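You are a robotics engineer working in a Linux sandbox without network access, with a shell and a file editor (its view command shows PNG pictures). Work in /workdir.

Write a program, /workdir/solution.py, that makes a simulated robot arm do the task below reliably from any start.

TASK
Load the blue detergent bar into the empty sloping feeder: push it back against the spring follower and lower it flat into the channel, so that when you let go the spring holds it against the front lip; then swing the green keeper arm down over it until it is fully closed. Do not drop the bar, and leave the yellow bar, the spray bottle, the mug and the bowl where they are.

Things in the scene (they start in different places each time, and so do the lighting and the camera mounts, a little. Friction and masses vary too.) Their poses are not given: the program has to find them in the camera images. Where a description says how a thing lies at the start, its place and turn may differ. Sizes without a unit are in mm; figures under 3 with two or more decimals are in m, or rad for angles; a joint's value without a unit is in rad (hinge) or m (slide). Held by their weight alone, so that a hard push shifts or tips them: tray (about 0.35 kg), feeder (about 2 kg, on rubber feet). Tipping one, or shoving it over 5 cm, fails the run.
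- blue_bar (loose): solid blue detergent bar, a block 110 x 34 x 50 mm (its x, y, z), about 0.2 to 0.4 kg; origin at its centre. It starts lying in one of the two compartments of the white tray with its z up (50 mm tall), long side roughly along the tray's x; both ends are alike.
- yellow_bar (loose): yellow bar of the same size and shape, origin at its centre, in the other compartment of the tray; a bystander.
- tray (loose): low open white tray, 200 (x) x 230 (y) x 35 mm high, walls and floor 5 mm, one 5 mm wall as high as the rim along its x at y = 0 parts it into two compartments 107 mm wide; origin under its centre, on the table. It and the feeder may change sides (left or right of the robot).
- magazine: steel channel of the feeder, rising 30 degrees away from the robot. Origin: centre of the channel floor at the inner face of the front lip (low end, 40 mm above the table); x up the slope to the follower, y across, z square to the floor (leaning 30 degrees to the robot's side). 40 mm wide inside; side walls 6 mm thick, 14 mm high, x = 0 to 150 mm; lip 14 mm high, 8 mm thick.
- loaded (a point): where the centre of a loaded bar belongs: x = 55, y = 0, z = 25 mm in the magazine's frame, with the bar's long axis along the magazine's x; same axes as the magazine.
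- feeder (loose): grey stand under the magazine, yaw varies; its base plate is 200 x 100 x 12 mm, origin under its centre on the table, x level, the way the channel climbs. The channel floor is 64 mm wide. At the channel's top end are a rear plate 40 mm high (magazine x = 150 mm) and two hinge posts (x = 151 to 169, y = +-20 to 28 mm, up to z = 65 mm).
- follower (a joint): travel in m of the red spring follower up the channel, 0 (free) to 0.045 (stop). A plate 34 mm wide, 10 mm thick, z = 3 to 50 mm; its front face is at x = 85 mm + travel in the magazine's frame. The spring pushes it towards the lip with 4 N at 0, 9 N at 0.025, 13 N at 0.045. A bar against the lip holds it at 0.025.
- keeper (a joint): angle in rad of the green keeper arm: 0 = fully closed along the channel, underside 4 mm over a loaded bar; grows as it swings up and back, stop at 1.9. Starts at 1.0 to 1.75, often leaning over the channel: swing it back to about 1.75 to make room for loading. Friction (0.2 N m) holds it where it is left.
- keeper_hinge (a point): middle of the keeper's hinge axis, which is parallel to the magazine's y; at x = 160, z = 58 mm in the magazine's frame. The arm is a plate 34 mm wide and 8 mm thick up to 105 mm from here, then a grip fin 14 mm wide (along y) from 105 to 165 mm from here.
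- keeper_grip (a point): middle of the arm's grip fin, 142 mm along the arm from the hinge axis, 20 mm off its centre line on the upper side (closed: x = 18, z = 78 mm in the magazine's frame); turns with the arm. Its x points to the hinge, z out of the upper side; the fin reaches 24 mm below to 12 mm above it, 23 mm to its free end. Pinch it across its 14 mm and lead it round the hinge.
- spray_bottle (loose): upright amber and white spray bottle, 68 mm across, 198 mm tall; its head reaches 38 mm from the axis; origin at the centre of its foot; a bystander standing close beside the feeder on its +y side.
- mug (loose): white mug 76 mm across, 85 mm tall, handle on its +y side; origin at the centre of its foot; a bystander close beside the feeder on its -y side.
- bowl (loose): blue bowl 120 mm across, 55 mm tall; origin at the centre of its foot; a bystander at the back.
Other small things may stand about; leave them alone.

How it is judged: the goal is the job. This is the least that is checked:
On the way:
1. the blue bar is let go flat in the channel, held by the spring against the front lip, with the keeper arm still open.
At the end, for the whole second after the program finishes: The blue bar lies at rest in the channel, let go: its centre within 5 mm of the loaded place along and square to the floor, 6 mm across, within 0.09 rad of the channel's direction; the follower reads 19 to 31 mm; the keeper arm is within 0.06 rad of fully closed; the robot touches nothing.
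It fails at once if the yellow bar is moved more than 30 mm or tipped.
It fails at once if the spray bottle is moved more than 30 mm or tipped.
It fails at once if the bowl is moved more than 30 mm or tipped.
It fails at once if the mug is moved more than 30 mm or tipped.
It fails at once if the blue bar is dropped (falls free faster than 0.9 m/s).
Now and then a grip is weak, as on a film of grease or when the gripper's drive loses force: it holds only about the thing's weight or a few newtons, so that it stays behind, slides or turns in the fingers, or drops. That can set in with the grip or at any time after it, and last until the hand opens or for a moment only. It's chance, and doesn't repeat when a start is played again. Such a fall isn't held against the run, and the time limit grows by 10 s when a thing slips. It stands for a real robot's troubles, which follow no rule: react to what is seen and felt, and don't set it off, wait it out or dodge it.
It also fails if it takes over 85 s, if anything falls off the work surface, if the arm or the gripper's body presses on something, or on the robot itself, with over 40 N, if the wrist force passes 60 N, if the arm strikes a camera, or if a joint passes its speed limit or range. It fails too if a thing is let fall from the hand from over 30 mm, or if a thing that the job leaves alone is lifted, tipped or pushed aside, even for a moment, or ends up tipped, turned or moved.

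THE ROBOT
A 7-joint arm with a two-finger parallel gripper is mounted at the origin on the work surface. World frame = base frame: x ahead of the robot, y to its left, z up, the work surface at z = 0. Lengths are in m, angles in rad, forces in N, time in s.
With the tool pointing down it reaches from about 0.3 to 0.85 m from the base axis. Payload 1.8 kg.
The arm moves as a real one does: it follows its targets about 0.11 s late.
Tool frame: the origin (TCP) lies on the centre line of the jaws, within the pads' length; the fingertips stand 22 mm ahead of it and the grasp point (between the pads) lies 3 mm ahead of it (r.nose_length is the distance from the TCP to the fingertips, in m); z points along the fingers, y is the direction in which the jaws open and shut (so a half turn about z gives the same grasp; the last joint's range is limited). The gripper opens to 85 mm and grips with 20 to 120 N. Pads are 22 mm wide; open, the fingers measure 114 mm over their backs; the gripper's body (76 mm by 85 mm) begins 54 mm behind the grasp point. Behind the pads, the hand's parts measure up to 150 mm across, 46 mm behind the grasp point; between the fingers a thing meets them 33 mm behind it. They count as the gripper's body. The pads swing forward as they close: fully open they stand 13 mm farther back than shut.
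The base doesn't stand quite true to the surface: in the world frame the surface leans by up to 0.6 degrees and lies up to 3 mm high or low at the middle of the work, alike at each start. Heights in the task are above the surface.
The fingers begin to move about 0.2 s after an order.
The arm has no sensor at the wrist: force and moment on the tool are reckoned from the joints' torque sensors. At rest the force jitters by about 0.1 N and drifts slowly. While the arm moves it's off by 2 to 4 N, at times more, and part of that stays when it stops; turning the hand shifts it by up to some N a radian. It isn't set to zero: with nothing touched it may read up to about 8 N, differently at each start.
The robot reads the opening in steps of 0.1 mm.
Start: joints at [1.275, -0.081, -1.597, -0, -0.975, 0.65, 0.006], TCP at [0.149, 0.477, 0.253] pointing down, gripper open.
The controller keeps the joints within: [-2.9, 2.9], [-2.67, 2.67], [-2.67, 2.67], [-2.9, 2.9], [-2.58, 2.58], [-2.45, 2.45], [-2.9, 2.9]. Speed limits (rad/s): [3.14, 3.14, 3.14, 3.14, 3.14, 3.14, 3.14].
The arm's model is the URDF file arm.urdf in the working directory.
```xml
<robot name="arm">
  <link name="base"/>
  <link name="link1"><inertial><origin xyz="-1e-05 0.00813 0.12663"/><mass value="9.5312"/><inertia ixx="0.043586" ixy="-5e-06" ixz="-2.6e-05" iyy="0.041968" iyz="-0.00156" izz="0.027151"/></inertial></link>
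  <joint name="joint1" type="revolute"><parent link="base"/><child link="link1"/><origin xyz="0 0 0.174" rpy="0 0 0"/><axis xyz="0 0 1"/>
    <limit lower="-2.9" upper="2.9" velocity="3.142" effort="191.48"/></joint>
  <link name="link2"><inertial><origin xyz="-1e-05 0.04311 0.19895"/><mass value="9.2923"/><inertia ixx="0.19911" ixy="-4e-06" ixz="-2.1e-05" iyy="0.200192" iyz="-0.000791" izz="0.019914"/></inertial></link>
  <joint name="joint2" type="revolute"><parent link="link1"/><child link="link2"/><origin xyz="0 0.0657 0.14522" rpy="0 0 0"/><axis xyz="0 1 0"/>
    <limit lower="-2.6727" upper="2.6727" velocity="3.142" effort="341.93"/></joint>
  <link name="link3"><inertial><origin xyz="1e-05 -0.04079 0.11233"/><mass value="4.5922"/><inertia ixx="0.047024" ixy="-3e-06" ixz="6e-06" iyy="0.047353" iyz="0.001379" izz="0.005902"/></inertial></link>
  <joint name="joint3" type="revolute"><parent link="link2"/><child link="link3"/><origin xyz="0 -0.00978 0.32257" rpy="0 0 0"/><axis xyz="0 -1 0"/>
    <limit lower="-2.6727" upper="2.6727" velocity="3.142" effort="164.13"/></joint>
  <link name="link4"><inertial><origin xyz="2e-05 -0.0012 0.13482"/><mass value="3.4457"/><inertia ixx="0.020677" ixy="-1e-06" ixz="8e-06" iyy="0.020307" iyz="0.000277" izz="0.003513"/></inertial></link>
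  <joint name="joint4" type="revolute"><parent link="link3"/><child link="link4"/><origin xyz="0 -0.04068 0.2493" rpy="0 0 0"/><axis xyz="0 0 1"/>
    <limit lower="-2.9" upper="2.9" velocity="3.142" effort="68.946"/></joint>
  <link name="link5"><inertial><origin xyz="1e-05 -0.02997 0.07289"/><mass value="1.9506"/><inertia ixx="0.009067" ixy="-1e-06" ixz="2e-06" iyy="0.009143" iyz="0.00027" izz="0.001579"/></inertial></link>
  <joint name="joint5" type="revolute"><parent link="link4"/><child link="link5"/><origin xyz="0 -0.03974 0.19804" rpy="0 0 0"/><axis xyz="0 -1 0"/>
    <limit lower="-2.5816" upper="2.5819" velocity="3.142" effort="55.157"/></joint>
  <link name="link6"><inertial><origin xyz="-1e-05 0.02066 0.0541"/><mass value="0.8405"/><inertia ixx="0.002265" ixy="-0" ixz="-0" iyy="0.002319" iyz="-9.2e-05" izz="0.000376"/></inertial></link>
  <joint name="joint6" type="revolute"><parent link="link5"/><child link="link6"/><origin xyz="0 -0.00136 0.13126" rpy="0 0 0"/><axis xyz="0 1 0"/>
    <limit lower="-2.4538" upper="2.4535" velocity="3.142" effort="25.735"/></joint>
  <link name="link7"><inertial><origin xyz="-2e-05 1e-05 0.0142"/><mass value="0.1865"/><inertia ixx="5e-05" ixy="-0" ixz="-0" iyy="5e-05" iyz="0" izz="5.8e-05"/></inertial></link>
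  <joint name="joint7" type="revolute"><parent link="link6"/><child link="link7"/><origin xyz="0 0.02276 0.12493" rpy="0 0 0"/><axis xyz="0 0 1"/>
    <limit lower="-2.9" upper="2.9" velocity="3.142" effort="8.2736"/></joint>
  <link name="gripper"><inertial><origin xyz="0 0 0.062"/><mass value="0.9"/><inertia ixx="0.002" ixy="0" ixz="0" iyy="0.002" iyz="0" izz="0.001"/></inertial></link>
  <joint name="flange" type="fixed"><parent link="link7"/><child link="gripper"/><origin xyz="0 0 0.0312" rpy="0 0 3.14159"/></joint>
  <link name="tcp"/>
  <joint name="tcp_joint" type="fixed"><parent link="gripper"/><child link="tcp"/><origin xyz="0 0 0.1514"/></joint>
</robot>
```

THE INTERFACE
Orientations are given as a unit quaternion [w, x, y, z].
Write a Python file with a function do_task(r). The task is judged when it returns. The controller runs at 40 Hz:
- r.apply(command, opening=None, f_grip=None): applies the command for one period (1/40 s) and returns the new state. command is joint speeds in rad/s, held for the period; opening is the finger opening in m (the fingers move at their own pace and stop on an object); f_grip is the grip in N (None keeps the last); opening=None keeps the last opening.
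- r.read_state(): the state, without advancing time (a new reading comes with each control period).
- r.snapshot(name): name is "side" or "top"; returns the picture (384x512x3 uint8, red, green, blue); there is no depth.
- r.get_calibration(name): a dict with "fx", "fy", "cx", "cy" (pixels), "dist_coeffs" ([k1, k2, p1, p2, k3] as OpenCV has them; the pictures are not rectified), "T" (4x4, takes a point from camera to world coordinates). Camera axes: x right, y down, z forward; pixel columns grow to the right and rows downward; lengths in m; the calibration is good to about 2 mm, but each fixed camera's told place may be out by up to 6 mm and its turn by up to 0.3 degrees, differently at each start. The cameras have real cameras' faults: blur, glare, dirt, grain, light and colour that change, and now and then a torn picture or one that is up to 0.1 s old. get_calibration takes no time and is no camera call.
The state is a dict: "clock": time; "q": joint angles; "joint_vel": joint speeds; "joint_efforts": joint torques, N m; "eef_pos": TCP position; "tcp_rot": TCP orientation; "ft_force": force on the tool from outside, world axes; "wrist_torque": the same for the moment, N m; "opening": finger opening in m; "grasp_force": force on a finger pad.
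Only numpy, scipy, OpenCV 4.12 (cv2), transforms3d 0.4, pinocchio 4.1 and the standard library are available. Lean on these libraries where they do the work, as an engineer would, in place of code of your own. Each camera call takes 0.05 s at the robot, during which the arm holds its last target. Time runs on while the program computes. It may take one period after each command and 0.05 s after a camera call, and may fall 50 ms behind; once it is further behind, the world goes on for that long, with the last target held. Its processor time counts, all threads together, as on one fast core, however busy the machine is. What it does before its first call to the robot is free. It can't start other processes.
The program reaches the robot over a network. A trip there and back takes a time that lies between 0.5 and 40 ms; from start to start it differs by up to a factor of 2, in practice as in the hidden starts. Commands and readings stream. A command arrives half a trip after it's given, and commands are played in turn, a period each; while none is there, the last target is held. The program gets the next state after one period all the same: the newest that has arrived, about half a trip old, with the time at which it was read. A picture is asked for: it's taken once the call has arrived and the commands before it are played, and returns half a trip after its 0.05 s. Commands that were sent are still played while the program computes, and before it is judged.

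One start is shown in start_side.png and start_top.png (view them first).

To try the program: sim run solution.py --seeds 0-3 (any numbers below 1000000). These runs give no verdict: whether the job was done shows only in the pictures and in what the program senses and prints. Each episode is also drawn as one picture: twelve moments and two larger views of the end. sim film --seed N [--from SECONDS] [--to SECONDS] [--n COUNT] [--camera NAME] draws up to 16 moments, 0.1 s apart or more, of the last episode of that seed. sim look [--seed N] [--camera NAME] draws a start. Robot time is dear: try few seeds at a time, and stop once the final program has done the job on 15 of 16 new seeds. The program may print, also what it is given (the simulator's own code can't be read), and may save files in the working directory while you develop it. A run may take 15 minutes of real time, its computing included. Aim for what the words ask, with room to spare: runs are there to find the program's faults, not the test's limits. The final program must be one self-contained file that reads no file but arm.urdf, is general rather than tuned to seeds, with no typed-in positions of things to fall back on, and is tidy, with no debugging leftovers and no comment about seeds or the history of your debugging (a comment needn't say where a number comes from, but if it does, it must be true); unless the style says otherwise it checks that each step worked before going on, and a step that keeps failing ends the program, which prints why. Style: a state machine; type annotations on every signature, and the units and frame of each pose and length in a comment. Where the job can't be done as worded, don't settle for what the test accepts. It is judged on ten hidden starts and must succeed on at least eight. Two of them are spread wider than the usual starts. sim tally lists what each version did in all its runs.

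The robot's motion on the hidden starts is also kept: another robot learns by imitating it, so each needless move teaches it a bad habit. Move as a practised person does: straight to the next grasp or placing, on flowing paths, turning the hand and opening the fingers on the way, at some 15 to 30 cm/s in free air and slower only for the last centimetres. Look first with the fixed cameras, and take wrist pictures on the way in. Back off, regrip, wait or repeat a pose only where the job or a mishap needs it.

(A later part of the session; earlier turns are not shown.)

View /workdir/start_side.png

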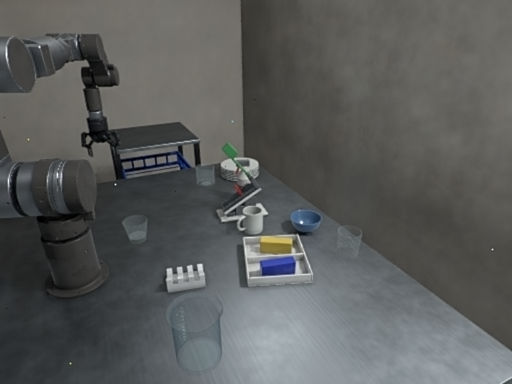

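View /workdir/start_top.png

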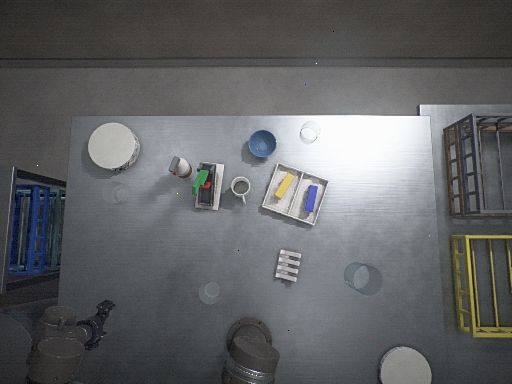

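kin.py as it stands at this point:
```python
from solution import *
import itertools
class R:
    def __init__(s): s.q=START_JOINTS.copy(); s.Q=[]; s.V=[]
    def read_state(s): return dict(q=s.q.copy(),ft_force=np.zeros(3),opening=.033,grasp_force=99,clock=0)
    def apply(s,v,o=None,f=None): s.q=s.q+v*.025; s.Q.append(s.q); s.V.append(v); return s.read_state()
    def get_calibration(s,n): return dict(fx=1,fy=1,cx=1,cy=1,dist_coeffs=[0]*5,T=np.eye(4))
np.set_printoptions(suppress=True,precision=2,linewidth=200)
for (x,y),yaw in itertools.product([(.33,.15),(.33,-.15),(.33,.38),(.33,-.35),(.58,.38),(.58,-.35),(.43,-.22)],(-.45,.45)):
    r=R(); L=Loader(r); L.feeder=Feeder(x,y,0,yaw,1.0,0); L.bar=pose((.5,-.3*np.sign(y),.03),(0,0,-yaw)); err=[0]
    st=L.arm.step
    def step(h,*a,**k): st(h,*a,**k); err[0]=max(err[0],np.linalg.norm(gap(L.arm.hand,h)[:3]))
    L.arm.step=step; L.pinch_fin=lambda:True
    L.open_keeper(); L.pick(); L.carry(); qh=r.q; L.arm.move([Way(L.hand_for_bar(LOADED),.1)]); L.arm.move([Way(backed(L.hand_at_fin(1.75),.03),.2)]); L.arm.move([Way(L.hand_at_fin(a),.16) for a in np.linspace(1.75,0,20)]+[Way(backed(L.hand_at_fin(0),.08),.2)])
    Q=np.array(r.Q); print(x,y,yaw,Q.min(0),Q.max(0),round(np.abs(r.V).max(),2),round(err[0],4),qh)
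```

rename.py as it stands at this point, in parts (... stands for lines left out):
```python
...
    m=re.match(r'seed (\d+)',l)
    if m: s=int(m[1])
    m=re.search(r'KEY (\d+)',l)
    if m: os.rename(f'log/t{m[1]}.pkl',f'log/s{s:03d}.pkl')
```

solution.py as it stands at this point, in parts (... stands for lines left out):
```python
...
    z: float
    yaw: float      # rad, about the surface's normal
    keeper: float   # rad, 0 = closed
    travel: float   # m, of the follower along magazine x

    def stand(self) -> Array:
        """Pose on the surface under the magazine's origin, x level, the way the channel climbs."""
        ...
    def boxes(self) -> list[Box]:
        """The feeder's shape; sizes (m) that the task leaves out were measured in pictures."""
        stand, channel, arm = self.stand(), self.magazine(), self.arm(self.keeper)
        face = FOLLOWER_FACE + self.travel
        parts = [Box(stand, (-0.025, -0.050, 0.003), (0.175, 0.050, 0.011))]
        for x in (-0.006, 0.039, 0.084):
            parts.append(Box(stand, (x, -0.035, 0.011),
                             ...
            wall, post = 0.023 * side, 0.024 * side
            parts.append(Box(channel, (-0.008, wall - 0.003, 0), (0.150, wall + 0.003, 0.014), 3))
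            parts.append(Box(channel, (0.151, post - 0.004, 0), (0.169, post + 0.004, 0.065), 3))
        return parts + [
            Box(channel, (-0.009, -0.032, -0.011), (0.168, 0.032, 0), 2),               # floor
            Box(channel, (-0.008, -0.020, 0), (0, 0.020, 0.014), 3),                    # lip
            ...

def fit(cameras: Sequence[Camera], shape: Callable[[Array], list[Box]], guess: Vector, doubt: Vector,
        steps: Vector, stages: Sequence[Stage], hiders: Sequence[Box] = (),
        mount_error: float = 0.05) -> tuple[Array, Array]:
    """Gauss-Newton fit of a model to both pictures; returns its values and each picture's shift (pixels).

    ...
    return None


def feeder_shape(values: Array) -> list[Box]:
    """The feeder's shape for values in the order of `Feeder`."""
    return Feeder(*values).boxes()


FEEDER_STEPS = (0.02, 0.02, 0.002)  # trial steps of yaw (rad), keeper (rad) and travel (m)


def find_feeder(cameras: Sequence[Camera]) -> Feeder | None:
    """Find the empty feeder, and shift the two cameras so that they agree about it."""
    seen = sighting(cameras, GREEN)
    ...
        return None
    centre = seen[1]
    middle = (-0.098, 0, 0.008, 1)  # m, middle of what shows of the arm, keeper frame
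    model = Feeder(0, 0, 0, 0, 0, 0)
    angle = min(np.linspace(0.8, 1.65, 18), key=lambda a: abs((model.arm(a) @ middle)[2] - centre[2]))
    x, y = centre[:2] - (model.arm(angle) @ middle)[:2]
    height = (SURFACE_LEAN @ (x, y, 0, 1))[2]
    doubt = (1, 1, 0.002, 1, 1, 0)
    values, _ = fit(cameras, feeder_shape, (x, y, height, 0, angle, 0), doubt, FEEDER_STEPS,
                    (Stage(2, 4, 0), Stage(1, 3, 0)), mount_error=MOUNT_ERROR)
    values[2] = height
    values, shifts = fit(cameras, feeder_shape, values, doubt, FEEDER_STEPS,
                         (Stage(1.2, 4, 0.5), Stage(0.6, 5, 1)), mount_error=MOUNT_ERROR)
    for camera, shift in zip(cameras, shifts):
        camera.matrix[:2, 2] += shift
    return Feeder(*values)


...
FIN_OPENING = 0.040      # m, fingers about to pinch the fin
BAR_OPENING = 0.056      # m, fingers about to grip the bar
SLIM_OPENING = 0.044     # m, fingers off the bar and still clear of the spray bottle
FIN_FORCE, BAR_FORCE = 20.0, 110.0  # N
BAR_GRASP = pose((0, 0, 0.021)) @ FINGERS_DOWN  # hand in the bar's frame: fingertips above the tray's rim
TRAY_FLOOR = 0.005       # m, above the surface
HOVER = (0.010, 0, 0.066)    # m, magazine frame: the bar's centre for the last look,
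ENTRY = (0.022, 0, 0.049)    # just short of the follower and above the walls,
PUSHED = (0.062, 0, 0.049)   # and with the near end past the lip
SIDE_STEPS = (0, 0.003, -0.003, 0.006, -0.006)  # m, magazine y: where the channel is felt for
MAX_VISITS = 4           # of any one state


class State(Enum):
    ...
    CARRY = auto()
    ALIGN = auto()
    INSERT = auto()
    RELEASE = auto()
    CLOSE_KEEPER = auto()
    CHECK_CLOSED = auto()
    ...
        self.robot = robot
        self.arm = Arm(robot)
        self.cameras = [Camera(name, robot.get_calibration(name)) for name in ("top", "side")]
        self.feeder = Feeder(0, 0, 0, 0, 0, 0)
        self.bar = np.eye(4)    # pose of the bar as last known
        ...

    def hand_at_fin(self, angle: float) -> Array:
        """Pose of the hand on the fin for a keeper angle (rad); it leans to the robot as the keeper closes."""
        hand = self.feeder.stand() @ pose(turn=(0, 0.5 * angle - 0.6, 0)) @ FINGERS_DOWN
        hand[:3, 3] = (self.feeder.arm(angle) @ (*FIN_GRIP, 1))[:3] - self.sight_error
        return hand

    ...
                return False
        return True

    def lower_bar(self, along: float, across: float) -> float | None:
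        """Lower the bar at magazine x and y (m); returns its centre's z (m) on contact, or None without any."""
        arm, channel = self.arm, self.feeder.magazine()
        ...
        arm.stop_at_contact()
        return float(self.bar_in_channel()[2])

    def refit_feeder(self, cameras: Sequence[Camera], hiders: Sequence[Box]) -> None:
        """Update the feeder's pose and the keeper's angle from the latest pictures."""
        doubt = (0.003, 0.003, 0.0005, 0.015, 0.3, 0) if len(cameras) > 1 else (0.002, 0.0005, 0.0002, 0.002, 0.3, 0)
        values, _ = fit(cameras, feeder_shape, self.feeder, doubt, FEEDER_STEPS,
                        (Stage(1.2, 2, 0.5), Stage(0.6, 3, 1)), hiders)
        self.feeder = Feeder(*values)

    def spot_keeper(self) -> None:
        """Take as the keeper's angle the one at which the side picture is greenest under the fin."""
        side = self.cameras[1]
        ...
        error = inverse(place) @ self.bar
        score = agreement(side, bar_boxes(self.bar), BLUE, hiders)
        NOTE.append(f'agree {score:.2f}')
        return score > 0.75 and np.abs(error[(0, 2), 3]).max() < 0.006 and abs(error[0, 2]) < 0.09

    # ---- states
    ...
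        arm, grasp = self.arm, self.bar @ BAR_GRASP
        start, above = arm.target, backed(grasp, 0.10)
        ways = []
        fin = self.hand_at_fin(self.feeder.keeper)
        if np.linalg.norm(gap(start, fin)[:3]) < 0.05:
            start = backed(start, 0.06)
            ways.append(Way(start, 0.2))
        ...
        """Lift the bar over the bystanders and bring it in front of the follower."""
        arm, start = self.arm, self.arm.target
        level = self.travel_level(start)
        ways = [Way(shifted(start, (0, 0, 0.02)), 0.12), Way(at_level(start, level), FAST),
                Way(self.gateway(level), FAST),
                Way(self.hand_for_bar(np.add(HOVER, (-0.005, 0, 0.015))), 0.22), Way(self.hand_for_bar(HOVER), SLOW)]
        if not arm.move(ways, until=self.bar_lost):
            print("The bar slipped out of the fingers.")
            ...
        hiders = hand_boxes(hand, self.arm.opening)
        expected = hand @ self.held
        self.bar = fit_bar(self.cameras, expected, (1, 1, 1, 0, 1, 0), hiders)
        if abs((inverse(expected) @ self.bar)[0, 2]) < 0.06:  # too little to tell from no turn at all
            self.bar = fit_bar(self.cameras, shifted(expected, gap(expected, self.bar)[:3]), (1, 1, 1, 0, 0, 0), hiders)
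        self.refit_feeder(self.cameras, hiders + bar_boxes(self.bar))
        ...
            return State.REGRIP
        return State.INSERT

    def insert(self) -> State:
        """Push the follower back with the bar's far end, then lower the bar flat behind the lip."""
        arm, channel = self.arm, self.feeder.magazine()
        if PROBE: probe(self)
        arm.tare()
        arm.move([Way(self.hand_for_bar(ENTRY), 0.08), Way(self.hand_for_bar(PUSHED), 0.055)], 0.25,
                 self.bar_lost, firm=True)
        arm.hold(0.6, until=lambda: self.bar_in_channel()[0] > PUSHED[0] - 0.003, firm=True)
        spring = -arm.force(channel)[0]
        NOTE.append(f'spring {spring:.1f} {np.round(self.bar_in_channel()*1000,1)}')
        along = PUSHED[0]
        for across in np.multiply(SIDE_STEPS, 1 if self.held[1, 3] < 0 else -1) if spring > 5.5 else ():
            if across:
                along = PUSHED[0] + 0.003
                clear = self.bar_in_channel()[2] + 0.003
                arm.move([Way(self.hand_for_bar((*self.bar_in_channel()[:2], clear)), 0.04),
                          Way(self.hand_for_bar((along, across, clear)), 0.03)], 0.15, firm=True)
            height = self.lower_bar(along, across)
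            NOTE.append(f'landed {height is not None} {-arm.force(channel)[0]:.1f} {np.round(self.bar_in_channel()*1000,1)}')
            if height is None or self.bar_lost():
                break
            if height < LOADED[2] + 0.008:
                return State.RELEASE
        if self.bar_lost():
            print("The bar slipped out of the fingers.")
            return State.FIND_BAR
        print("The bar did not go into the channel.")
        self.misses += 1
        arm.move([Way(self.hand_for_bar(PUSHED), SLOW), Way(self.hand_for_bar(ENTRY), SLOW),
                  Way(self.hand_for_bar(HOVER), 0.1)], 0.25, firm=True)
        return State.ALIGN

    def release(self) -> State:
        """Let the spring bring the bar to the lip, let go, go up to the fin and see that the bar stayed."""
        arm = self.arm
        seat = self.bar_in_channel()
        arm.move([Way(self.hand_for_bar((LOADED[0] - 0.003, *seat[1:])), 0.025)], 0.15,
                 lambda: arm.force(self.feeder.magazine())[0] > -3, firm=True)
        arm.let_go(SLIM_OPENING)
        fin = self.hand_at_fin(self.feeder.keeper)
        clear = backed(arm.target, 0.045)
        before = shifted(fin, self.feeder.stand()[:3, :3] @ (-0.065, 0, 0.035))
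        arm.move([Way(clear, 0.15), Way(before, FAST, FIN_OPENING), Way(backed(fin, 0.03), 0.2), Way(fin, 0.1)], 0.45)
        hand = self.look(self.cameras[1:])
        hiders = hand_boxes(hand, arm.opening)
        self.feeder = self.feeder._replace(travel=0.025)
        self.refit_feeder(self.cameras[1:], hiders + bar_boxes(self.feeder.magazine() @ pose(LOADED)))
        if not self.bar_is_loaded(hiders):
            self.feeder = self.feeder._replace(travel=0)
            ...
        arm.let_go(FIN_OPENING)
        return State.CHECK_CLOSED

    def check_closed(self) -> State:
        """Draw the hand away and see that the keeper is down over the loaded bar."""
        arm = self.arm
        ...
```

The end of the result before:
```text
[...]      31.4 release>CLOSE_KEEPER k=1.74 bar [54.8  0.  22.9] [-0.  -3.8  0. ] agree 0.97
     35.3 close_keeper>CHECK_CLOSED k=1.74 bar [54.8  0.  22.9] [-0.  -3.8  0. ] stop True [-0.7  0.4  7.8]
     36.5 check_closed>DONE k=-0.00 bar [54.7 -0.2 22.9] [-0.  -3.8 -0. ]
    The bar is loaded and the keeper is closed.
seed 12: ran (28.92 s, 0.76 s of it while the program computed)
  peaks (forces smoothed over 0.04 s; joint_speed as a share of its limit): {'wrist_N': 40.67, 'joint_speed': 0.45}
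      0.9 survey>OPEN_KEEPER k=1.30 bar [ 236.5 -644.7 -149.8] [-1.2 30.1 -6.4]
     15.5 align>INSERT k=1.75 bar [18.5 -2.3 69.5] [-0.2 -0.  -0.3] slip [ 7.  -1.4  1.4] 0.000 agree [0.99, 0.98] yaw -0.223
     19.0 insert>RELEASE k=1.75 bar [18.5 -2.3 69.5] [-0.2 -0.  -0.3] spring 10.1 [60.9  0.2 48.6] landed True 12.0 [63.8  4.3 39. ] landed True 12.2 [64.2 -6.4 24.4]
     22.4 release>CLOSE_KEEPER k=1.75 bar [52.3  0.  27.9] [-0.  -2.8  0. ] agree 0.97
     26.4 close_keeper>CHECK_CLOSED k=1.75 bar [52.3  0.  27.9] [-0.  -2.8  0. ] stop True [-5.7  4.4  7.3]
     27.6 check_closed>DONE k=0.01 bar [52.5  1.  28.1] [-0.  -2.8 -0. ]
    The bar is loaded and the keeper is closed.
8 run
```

```bash
cd /workdir; sed -i "s/('P mag',P)/('P mag',P-P[np.searchsorted(t,(t0+t1)\/2)] if len(sys.argv)>4 else P)/" plot.py; python plot.py 12 15.5 20 rel; cp /tmp/p.png /tmp/p2.png; python plot.py 12 ; python ov.py 10 9 8
```

View /tmp/p2.png

View /tmp/p.png

View /tmp/a.png

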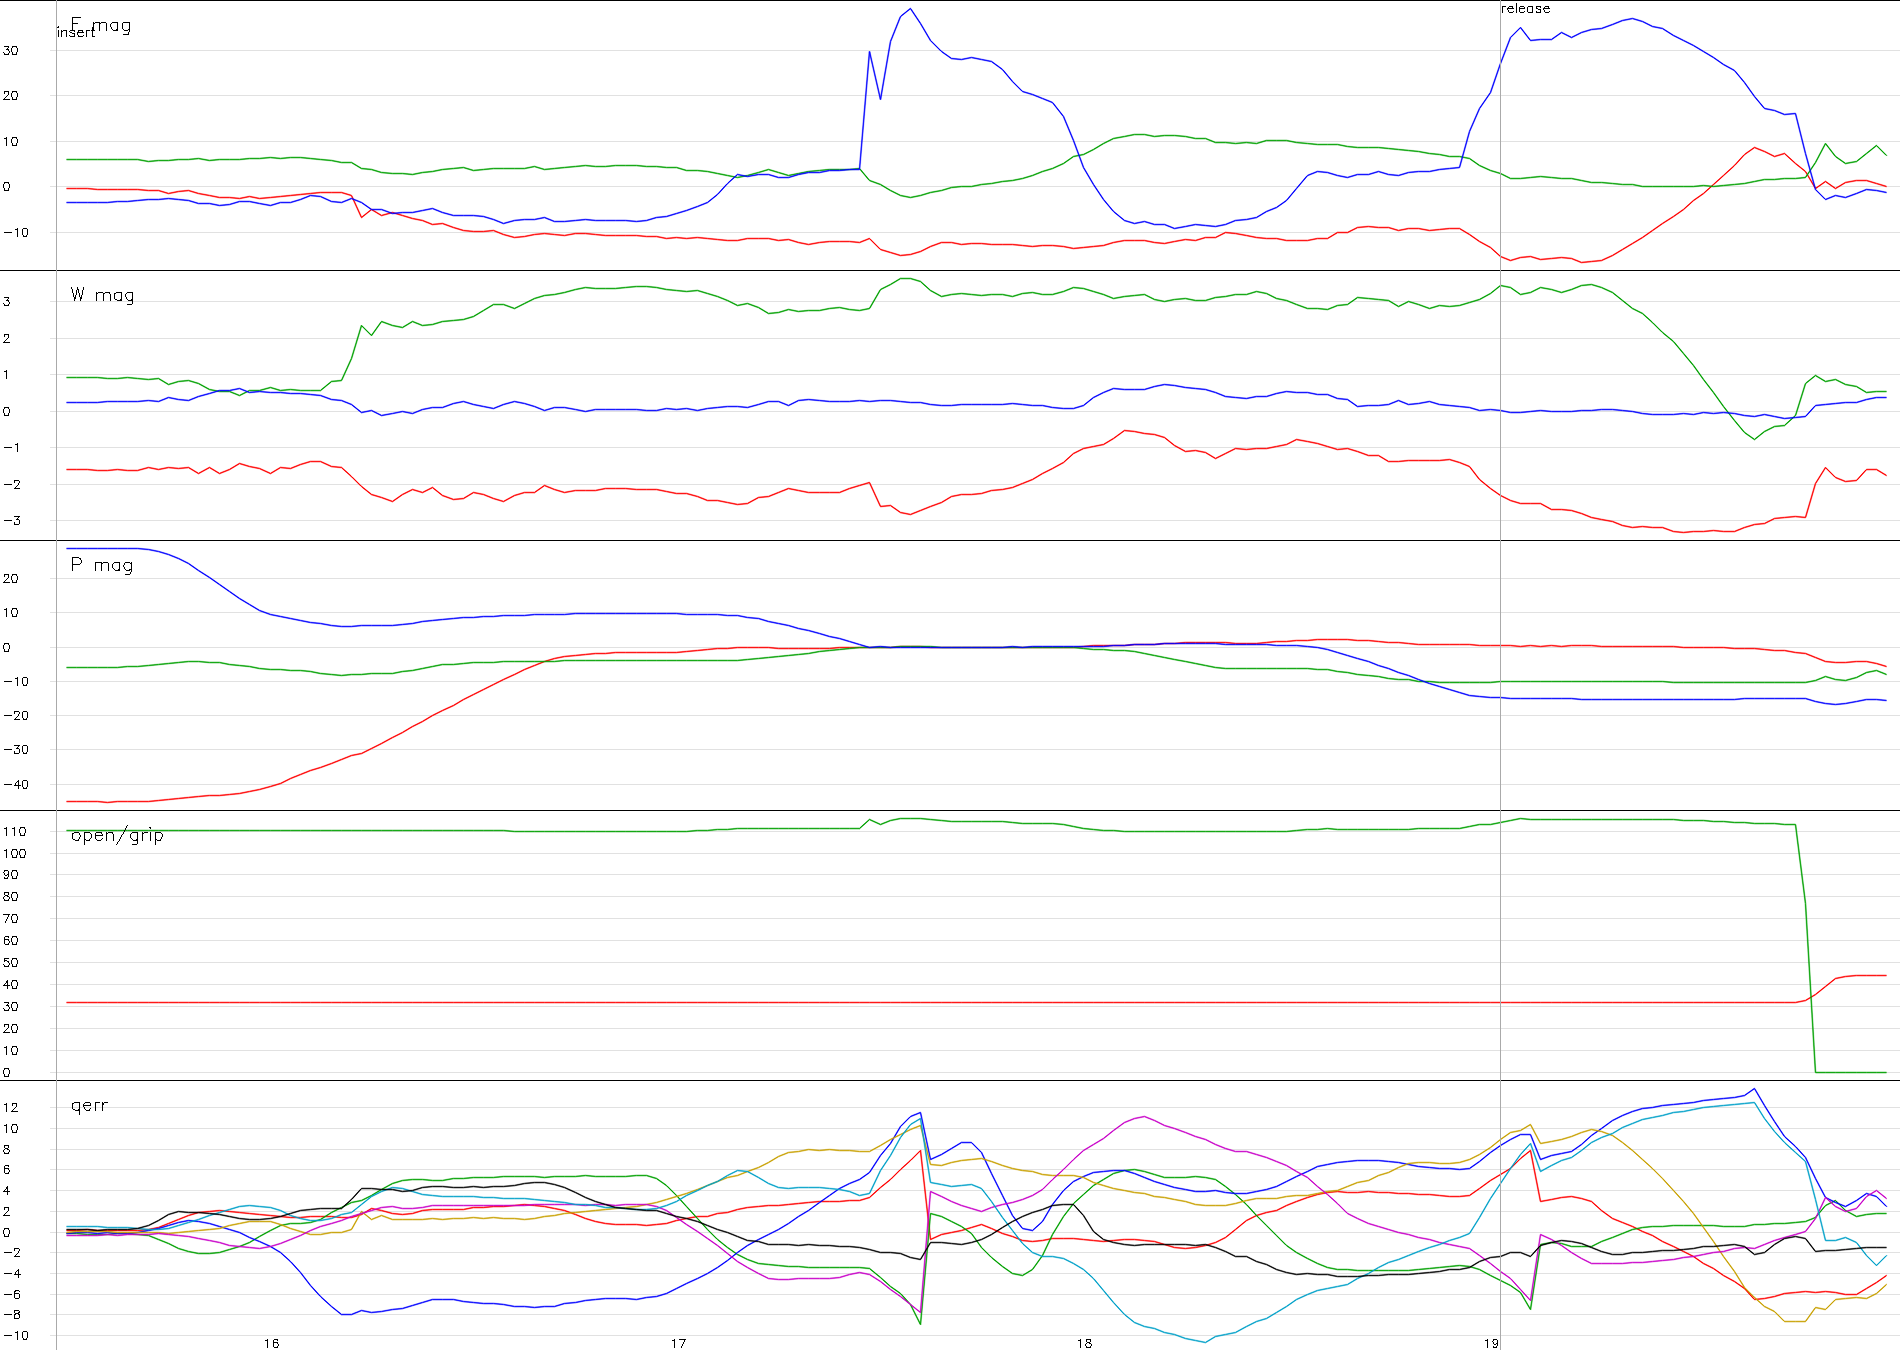

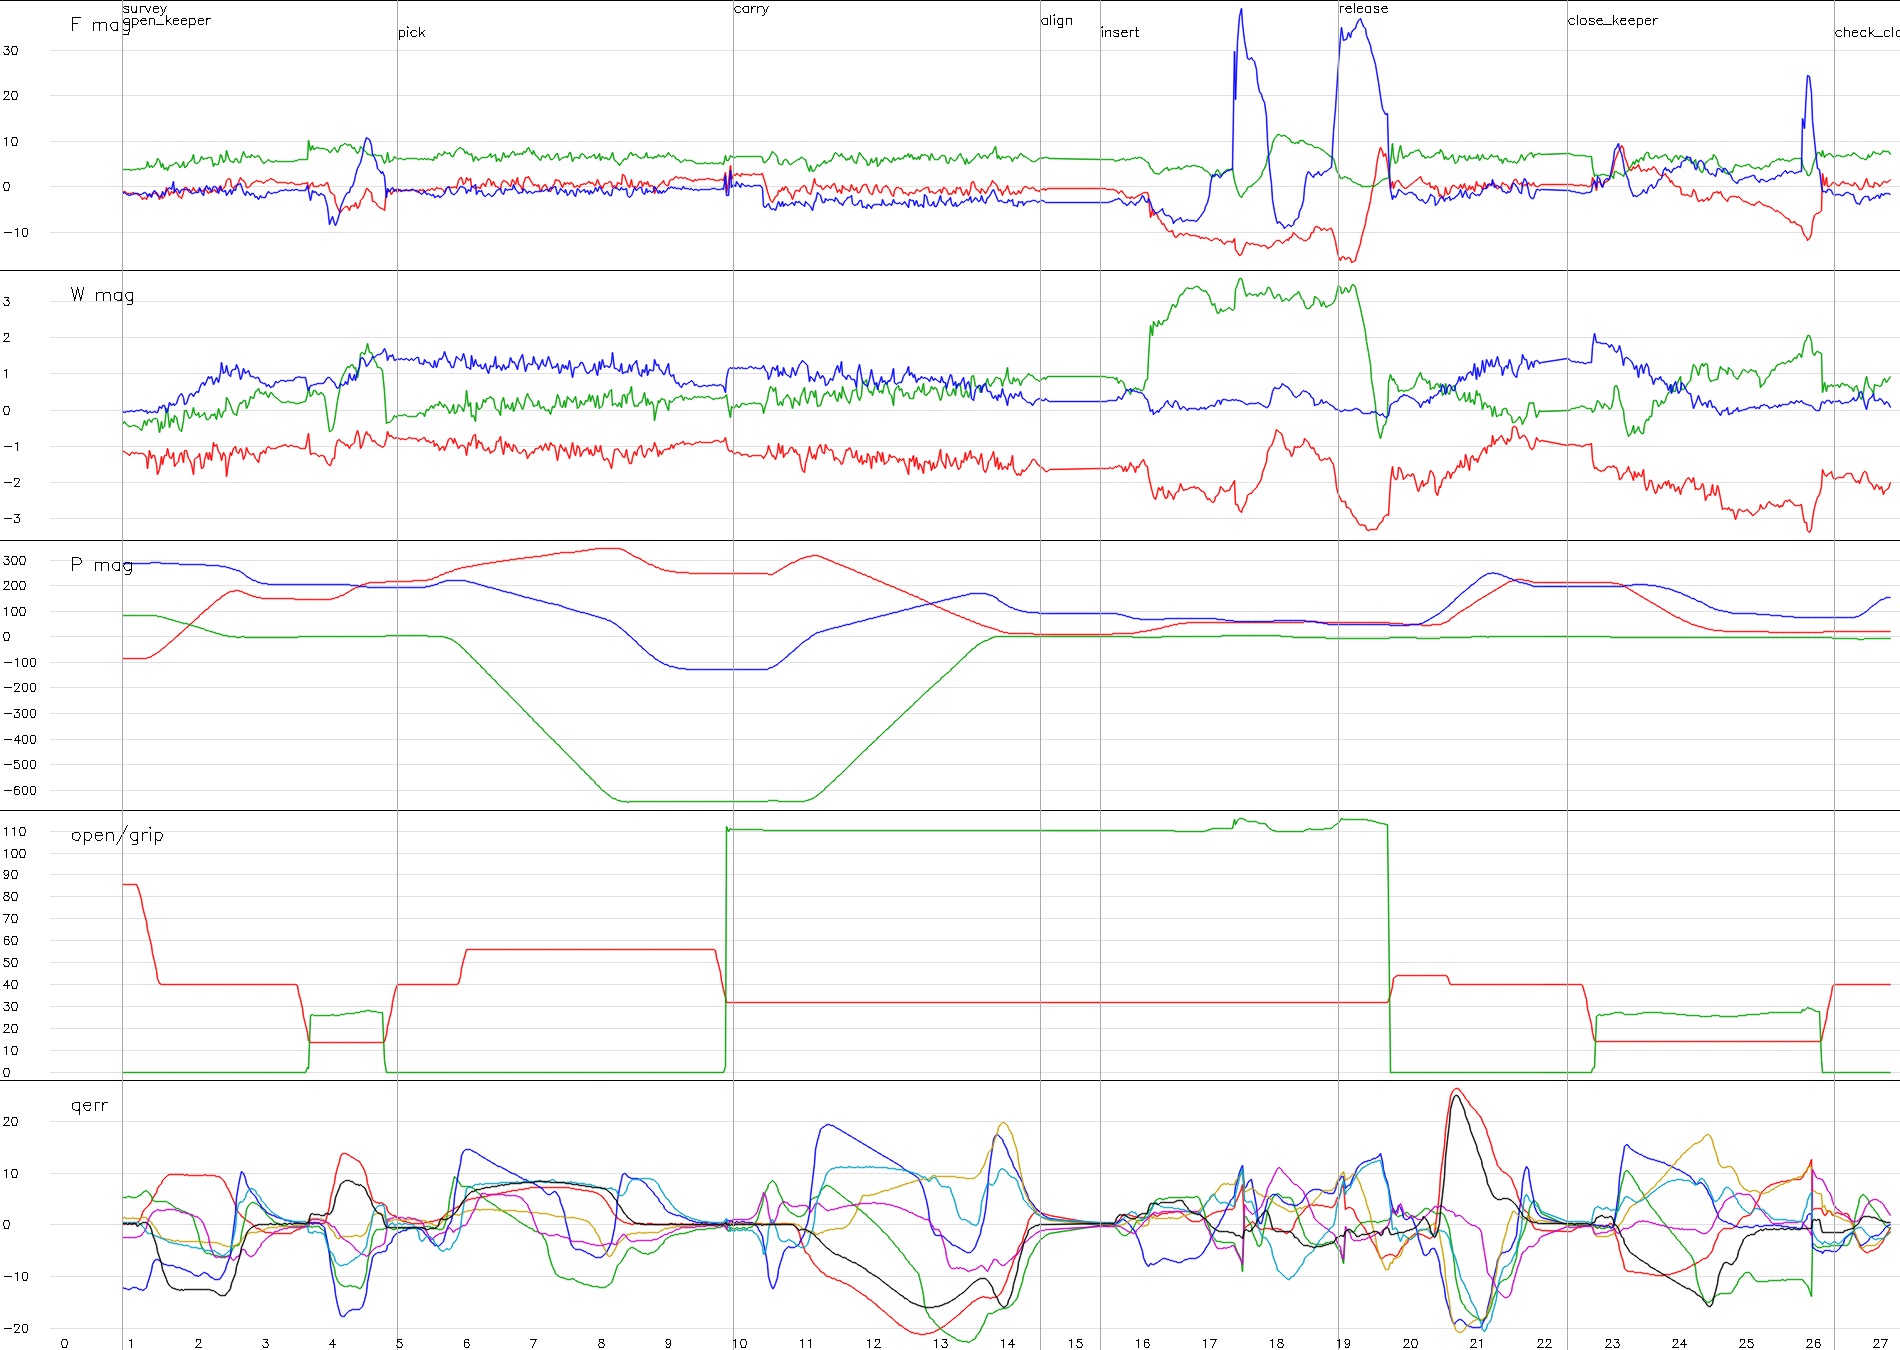

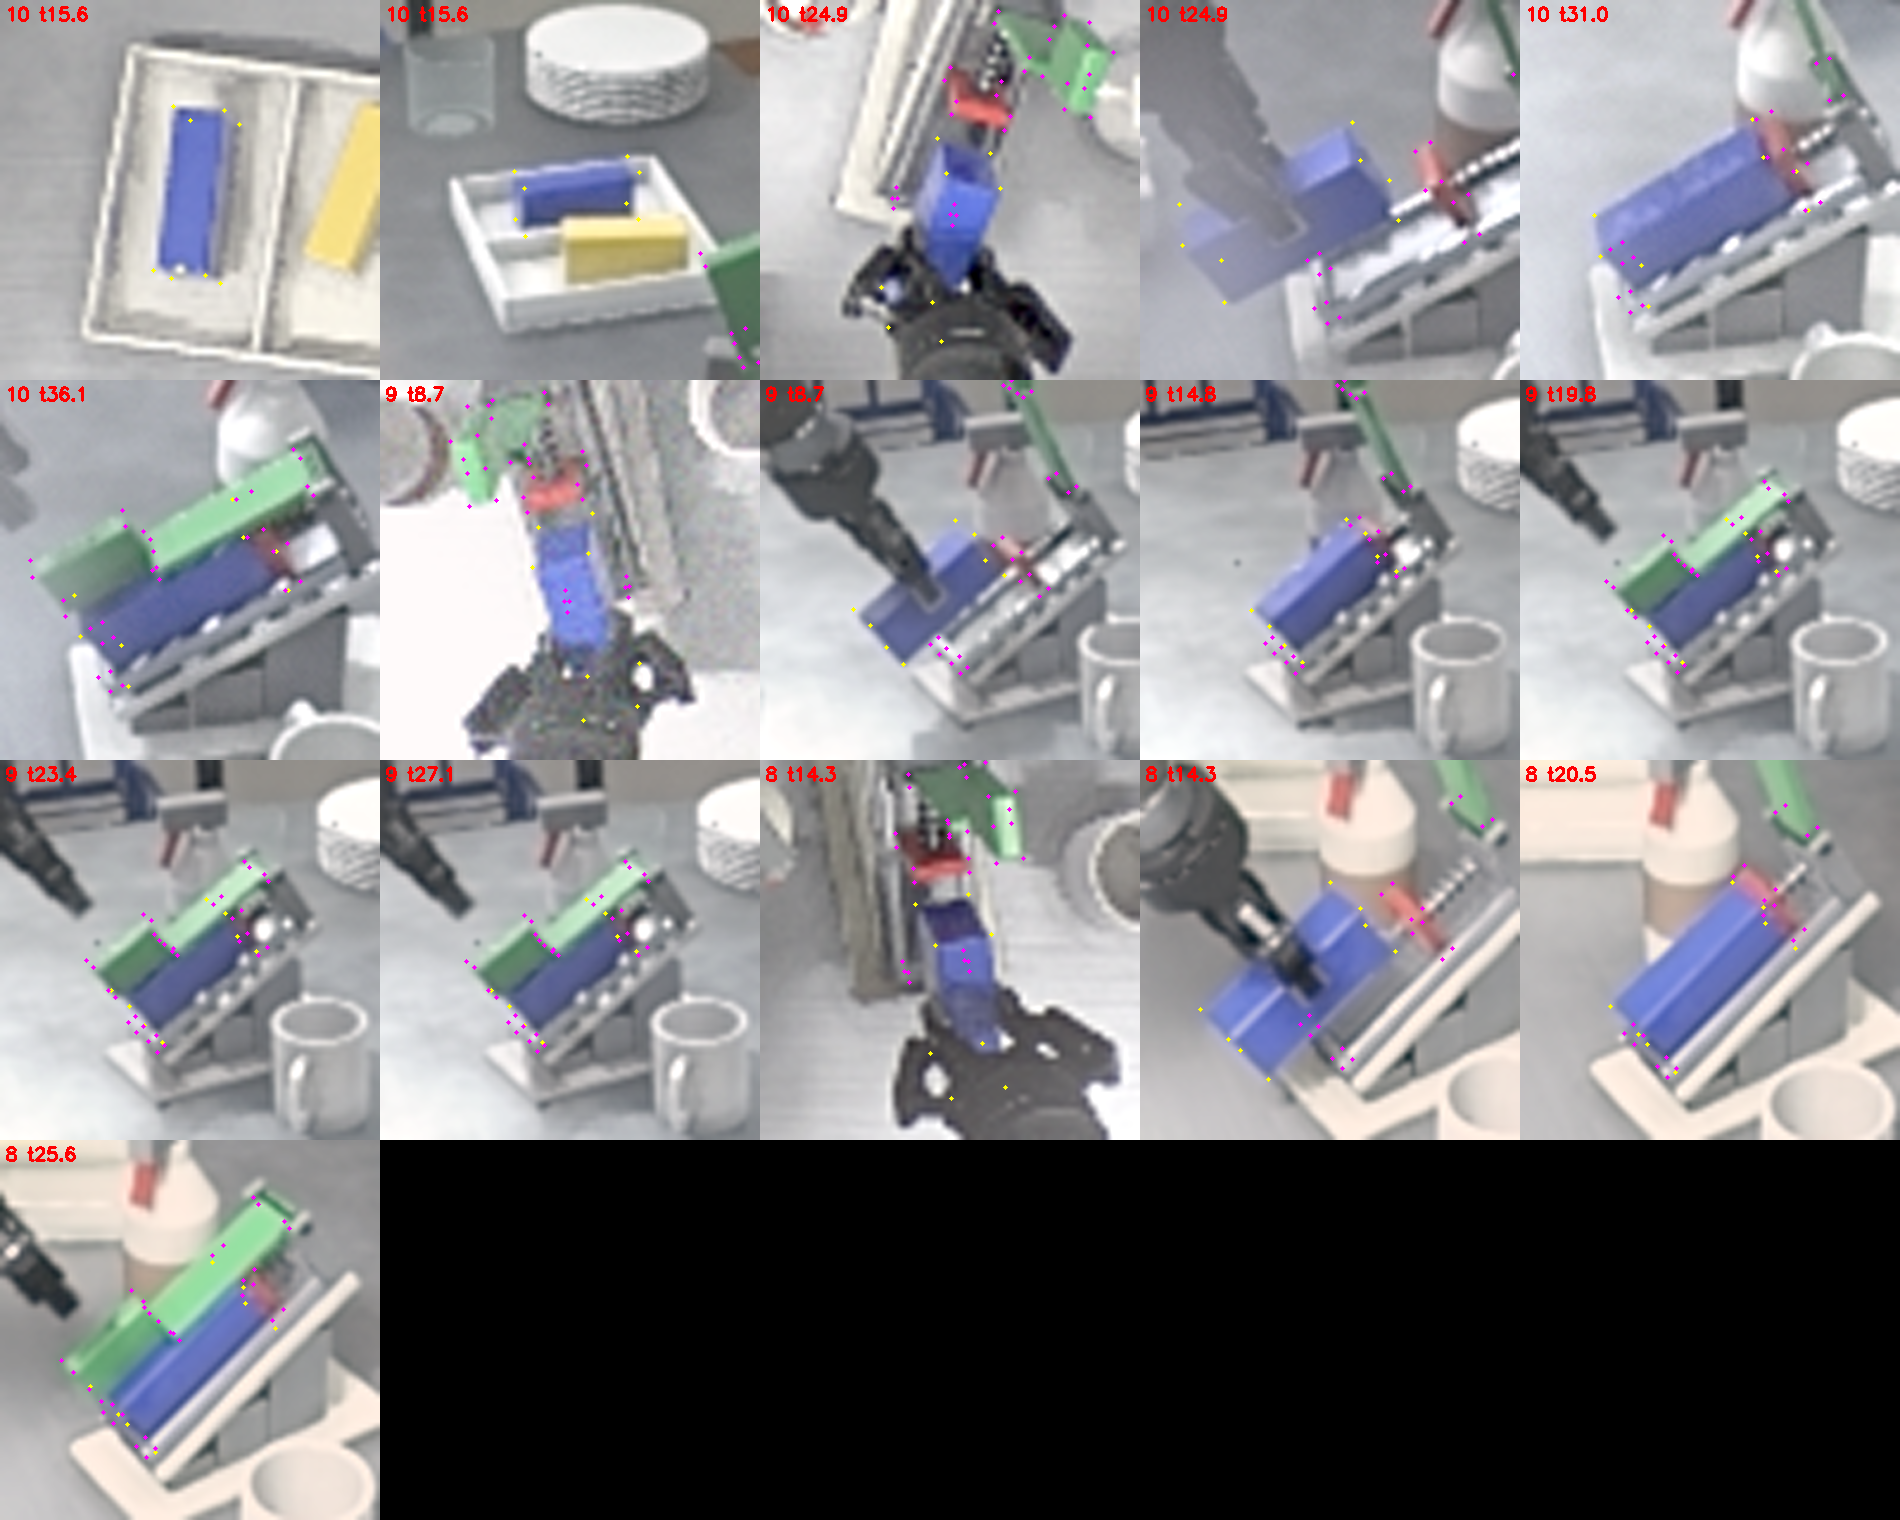

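```bash
cd /workdir; python - <<'E'
def sub(a,b,new):
    global s
    i=s.index(a); j=s.index(b,i); s=s[:i]+new+s[j:]
def rep(a,b):
    global s
    assert a in s,a; s=s.replace(a,b)
s=open('p1.py').read()
rep("    travel: float   # m, of the follower along magazine x\n","    loaded: bool = False\n")
rep("        face = FOLLOWER_FACE + self.travel\n","        face = 2 * LOADED[0] if self.loaded else FOLLOWER_FACE\n")
rep("        return parts + [","        if self.loaded:\n            parts.append(Box(channel, LOADED - BAR_HALF, LOADED + BAR_HALF, 3, BLUE))\n        return parts + [")
sub("def feeder_shape","def find_feeder",'''def fit_feeder(cameras: Sequence[Camera], guess: Feeder, doubt: Vector, stages: Sequence[Stage],
               hiders: Sequence[Box] = (), mount_error: float = 0.05) -> tuple[Feeder, Array]:
    """The feeder near `guess`, and each picture's shift (pixels); `doubt` is for its first five values."""
    values, shifts = fit(cameras, lambda v: Feeder(*v, guess.loaded).boxes(), guess[:5], doubt, (0.02, 0.02),
                         stages, hiders, mount_error)
    return Feeder(*values, guess.loaded), shifts


''')
rep("Feeder(0, 0, 0, 0, 0, 0)","Feeder(0, 0, 0, 0, 0)")
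sub("    doubt = (1, 1, 0.002, 1, 1, 0)","    for camera, shift in zip",'''    doubt = (1, 1, 0.002, 1, 1)
    rough, _ = fit_feeder(cameras, Feeder(x, y, height, 0, angle), doubt,
                          (Stage(2, 4, 0), Stage(1, 3, 0)), mount_error=MOUNT_ERROR)
    feeder, shifts = fit_feeder(cameras, rough._replace(z=height), doubt,
                                (Stage(1.2, 4, 0.5), Stage(0.6, 5, 1)), mount_error=MOUNT_ERROR)
''')
rep("+= shift\n    return Feeder(*values)","+= shift\n    return feeder")
rep("mount_error: float = 0.05) -> tuple[Array, Array]","mount_error: float = 0.05) -> tuple[Array, Array]")
open('p1.py','w').write(s)
s=open('p3.py').read()
rep("Feeder(0, 0, 0, 0, 0, 0)","Feeder(0, 0, 0, 0, 0)")
rep("travel=0.025","loaded=True"); rep("travel=0)","loaded=False)")
rep("hiders + bar_boxes(self.feeder.magazine() @ pose(LOADED)))","hiders)")
sub("        doubt = (0.003, 0.003","    def spot_keeper",'''        doubt = (0.003, 0.003, 0.0005, 0.015, 0.3) if len(cameras) > 1 else (0.002, 0.001, 0.0003, 0.003, 0.3)
        self.feeder, _ = fit_feeder(cameras, self.feeder, doubt, (Stage(1.2, 2, 0.5), Stage(0.6, 3, 1)), hiders)

''')
sub("HOVER =","SIDE_STEPS",'''HOVER = (0.010, 0, 0.066)    # m, magazine frame: the bar's centre for the last look,
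ENTRY = (0.024, 0, 0.056)    # just short of the follower,
PUSHED = (0.062, 0, 0.047)   # and above the walls with its near end past the lip
BETWEEN_WALLS = 0.033        # m, magazine z that the bar's centre reaches only inside the channel
SPRING_FELT = 5.5            # N, the least that the pushed follower presses back with
''')
rep("FIN_FORCE, BAR_FORCE = 20.0, 110.0  # N","FIN_FORCE, BAR_FORCE = 20.0, 110.0  # N\nSEATING_FORCE = 30.0     # N, a grip in which the bar can turn until it lies flat")
rep('''        hand = self.feeder.stand() @ pose(turn=(0, 0.5 * angle - 0.6, 0)) @ FINGERS_DOWN
''','''        reach = np.linalg.norm((self.feeder.arm(KEEPER_OPEN) @ (*FIN_GRIP, 1))[:2])  # m, from the base axis
        lean = np.interp(reach, (0.66, 0.86), (0.275, -0.25))  # rad, away from the robot with the keeper open
        hand = self.feeder.stand() @ pose(turn=(0, (lean + 0.6) * angle / KEEPER_OPEN - 0.6, 0)) @ FINGERS_DOWN
''')
sub("    def lower_bar","    def refit_feeder",'''    def spring_felt(self) -> bool:
        """Whether the follower presses back on the held bar."""
        return -self.arm.force(self.feeder.magazine())[0] > SPRING_FELT and not self.bar_lost()

    def lower_bar(self, centre: Vector, limit: float) -> None:
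        """Lower the bar's centre to a place (m, magazine frame), or until it meets a force of `limit` (N)."""
        arm, channel = self.arm, self.feeder.magazine()
        if not arm.move([Way(self.hand_for_bar(centre), 0.017)], 0.1,
                        lambda: arm.force(channel)[2] > limit or self.bar_lost(), firm=True):
            arm.stop_at_contact()

''')
rep("[0, 2]) < 0.06:  # too","[0, 2]) < 0.1:  # too")
rep("np.abs(error[(0, 2), 3]).max() < 0.006 and abs(error[0, 2]) < 0.09","np.abs(error[(0, 2), 3]).max() < 0.0075 and abs(error[0, 2]) < 0.1")
sub("    def insert(","        fin = self.hand_at_fin(self.feeder.keeper)\n        clear",'''    def insert(self) -> State:
        """Push the follower back with the bar's far end and bring the bar down between the walls."""
        arm = self.arm
        arm.tare()
        # The push already descends, so that the follower's friction bends the arm the same way throughout.
        arm.move([Way(self.hand_for_bar(ENTRY), 0.08), Way(self.hand_for_bar(PUSHED), 0.055)], 0.25,
                 self.bar_lost, firm=True)
        along, _, height = PUSHED
        for across in np.multiply(SIDE_STEPS, 1 if self.held[1, 3] < 0 else -1):
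            if across:
                along, height = PUSHED[0] + 0.003, self.bar_in_channel()[2] + 0.004
                arm.move([Way(backed(arm.target, 0.004), 0.04),
                          Way(self.hand_for_bar((along, across, height)), 0.03)], 0.15, firm=True)
            arm.hold(0.6, firm=True, until=lambda: bool(
                np.all(np.abs(self.bar_in_channel()[:2] - (along, across)) < (0.0025, 0.0012))))
            NOTE.append(f'spring {-arm.force(self.feeder.magazine())[0]:.1f} {np.round(self.bar_in_channel()*1000,1)}')
            if not self.spring_felt():
                break
            self.lower_bar((along, across, BETWEEN_WALLS - 0.002), 13)
            NOTE.append(f'low {-arm.force(self.feeder.magazine())[0]:.1f} {np.round(self.bar_in_channel()*1000,1)}')
            if not self.spring_felt():
                break
            if self.bar_in_channel()[2] < BETWEEN_WALLS + 0.002:
                return State.SEAT
        if self.bar_lost():
            print("The bar slipped out of the fingers.")
            return State.FIND_BAR
        print("The bar did not go into the channel.")
        self.misses += 1
        raised = np.add(PUSHED, (0, 0, 0.008))
        arm.move([Way(self.hand_for_bar(raised), SLOW), Way(self.hand_for_bar(ENTRY), SLOW),
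                  Way(self.hand_for_bar(HOVER), 0.1)], 0.25, firm=True)
        return State.ALIGN

    def seat(self) -> State:
        """Press the bar flat, let the spring bring it to the lip, let go, and see from the fin that it stayed."""
        arm = self.arm
        along, across, _ = (inverse(self.feeder.magazine()) @ arm.target @ self.held)[:3, 3]
        arm.hold(PERIOD, grip=SEATING_FORCE, firm=True)
        self.lower_bar((along, across, LOADED[2] - 0.008), 19)
        NOTE.append(f'seat {np.round(self.bar_in_channel()*1000,1)}')
        arm.move([Way(self.hand_for_bar((LOADED[0] + 0.001, *self.bar_in_channel()[1:])), 0.03)], 0.15)
        arm.let_go(SLIM_OPENING)
''')
rep("    RELEASE = auto()","    SEAT = auto()")
rep('''        ways = [Way(shifted(start, (0, 0, 0.02)), 0.12), Way(at_level(start, level), FAST),
                Way(self.gateway(level), FAST),
                Way(''','''        x, y = (inverse(self.feeder.stand()) @ start)[:2, 3]
        if abs(y) < 0.03 and -0.1 < x < 0.1:  # it fell in line with the channel
            ways = [Way(backed(start, 0.07), SLOW)]
        else:
            ways = [Way(backed(start, 0.02), 0.12), Way(at_level(start, level), FAST), Way(self.gateway(level), FAST)]
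        ways += [Way(''')
open('p3.py','w').write(s)
E
cat p1.py p2.py p3.py > solution.py; python kin.py | cut -c1-110 | tail -6
cat > t9.py <<'E'
import pickle,sys,solution
from solution import *
solution.NOTE=[]
class R:
    def read_state(s): return dict(q=START_JOINTS,ft_force=np.zeros(3))
    def get_calibration(s,n): return L['cal'][n]
for s in map(int,sys.argv[1:]):
    L=pickle.load(open(f'log/s{s:03d}.pkl','rb')); A=Loader(R()); cams=A.cameras; G={}
    for k,n,im in L['I']: G.setdefault(k,{}).setdefault(n,[]).append(im)
    for c in cams: c.develop(G[0][c.name][-3:]); c.align()
    find_feeder(cams); out=[]
    for i,m in enumerate(L['M'][:-1]):
        e=L['M'][i+1]
        if m[1]=='align': A.feeder=Feeder(*e[2][:5],True)
        if m[1] in('release','seat','check_closed'):
            cams[1].develop(G[e[0]]['side'][:3]); hb=hand_boxes(e[4],.04)
            if m[1]=='check_closed': A.spot_keeper(); k0=A.feeder.keeper
            A.refit_feeder(cams[1:],hb)
            if m[1]=='check_closed': out.append(f'k {k0:.3f} {A.feeder.keeper:.3f}')
            else: A.bar_is_loaded(hb); b=inverse(A.feeder.magazine())@A.bar; out.append(f'{np.round(b[[0,2],3]*1000,1)} {b[0,2]:.3f}')
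    print(s,out)
E
python t9.py 3 4 6 7 8 9 10 12
```

```text
0.58 0.38 -0.45 [-0.54 -0.17 -1.79 -0.64 -0.97  0.51 -0.99] [ 1.27  0.66 -0.66  0.06 -0.39  1.48  1.63] 1.02 0
0.58 0.38 0.45 [-0.54 -0.24 -2.03 -0.21 -0.98  0.09 -0.09] [ 1.27  0.74 -0.57  0.03 -0.38  1.44  0.35] 1.22 0.
0.58 -0.35 -0.45 [-0.6  -0.62 -2.08 -0.06 -1.28  0.09 -0.27] [ 1.27  0.73 -0.57  0.12 -0.42  1.44  0.1 ] 1.23 
0.58 -0.35 0.45 [-0.97 -0.6  -1.9  -0.1  -1.28  0.48 -1.59] [ 1.27  0.64 -0.68  0.63 -0.45  1.45  1.  ] 1.01 0
0.43 -0.22 -0.45 [-0.48 -0.95 -2.43 -0.06 -1.34 -0.19 -0.07] [ 1.27  0.42 -0.91  0.03 -0.58  1.29  0.18] 1.24 
0.43 -0.22 0.45 [-1.17 -0.66 -2.1  -0.2  -1.35  0.19 -1.7 ] [ 1.27  0.28 -1.09  0.61 -0.6   1.13  1.  ] 1.33 0
3 ['[54.8 25.5] -0.025', 'k 0.000 0.019']
4 ['[55.4 24.8] -0.015', 'k 0.000 0.006']
6 ['[55.2 27. ] -0.006', 'k 0.000 0.020']
7 ['[55.3 28.6] 0.002', 'k 0.030 0.032']
8 ['[52.4 20.9] -0.004', 'k 0.030 0.022']
9 ['[56.2 27.9] -0.051', 'k 0.030 0.034', 'k 0.030 0.036', 'k 0.030 0.037']
10 ['[55.7 24.1] -0.065', 'k 0.030 0.007']
12 ['[53.4 28.2] -0.046', 'k 0.000 0.035']
```

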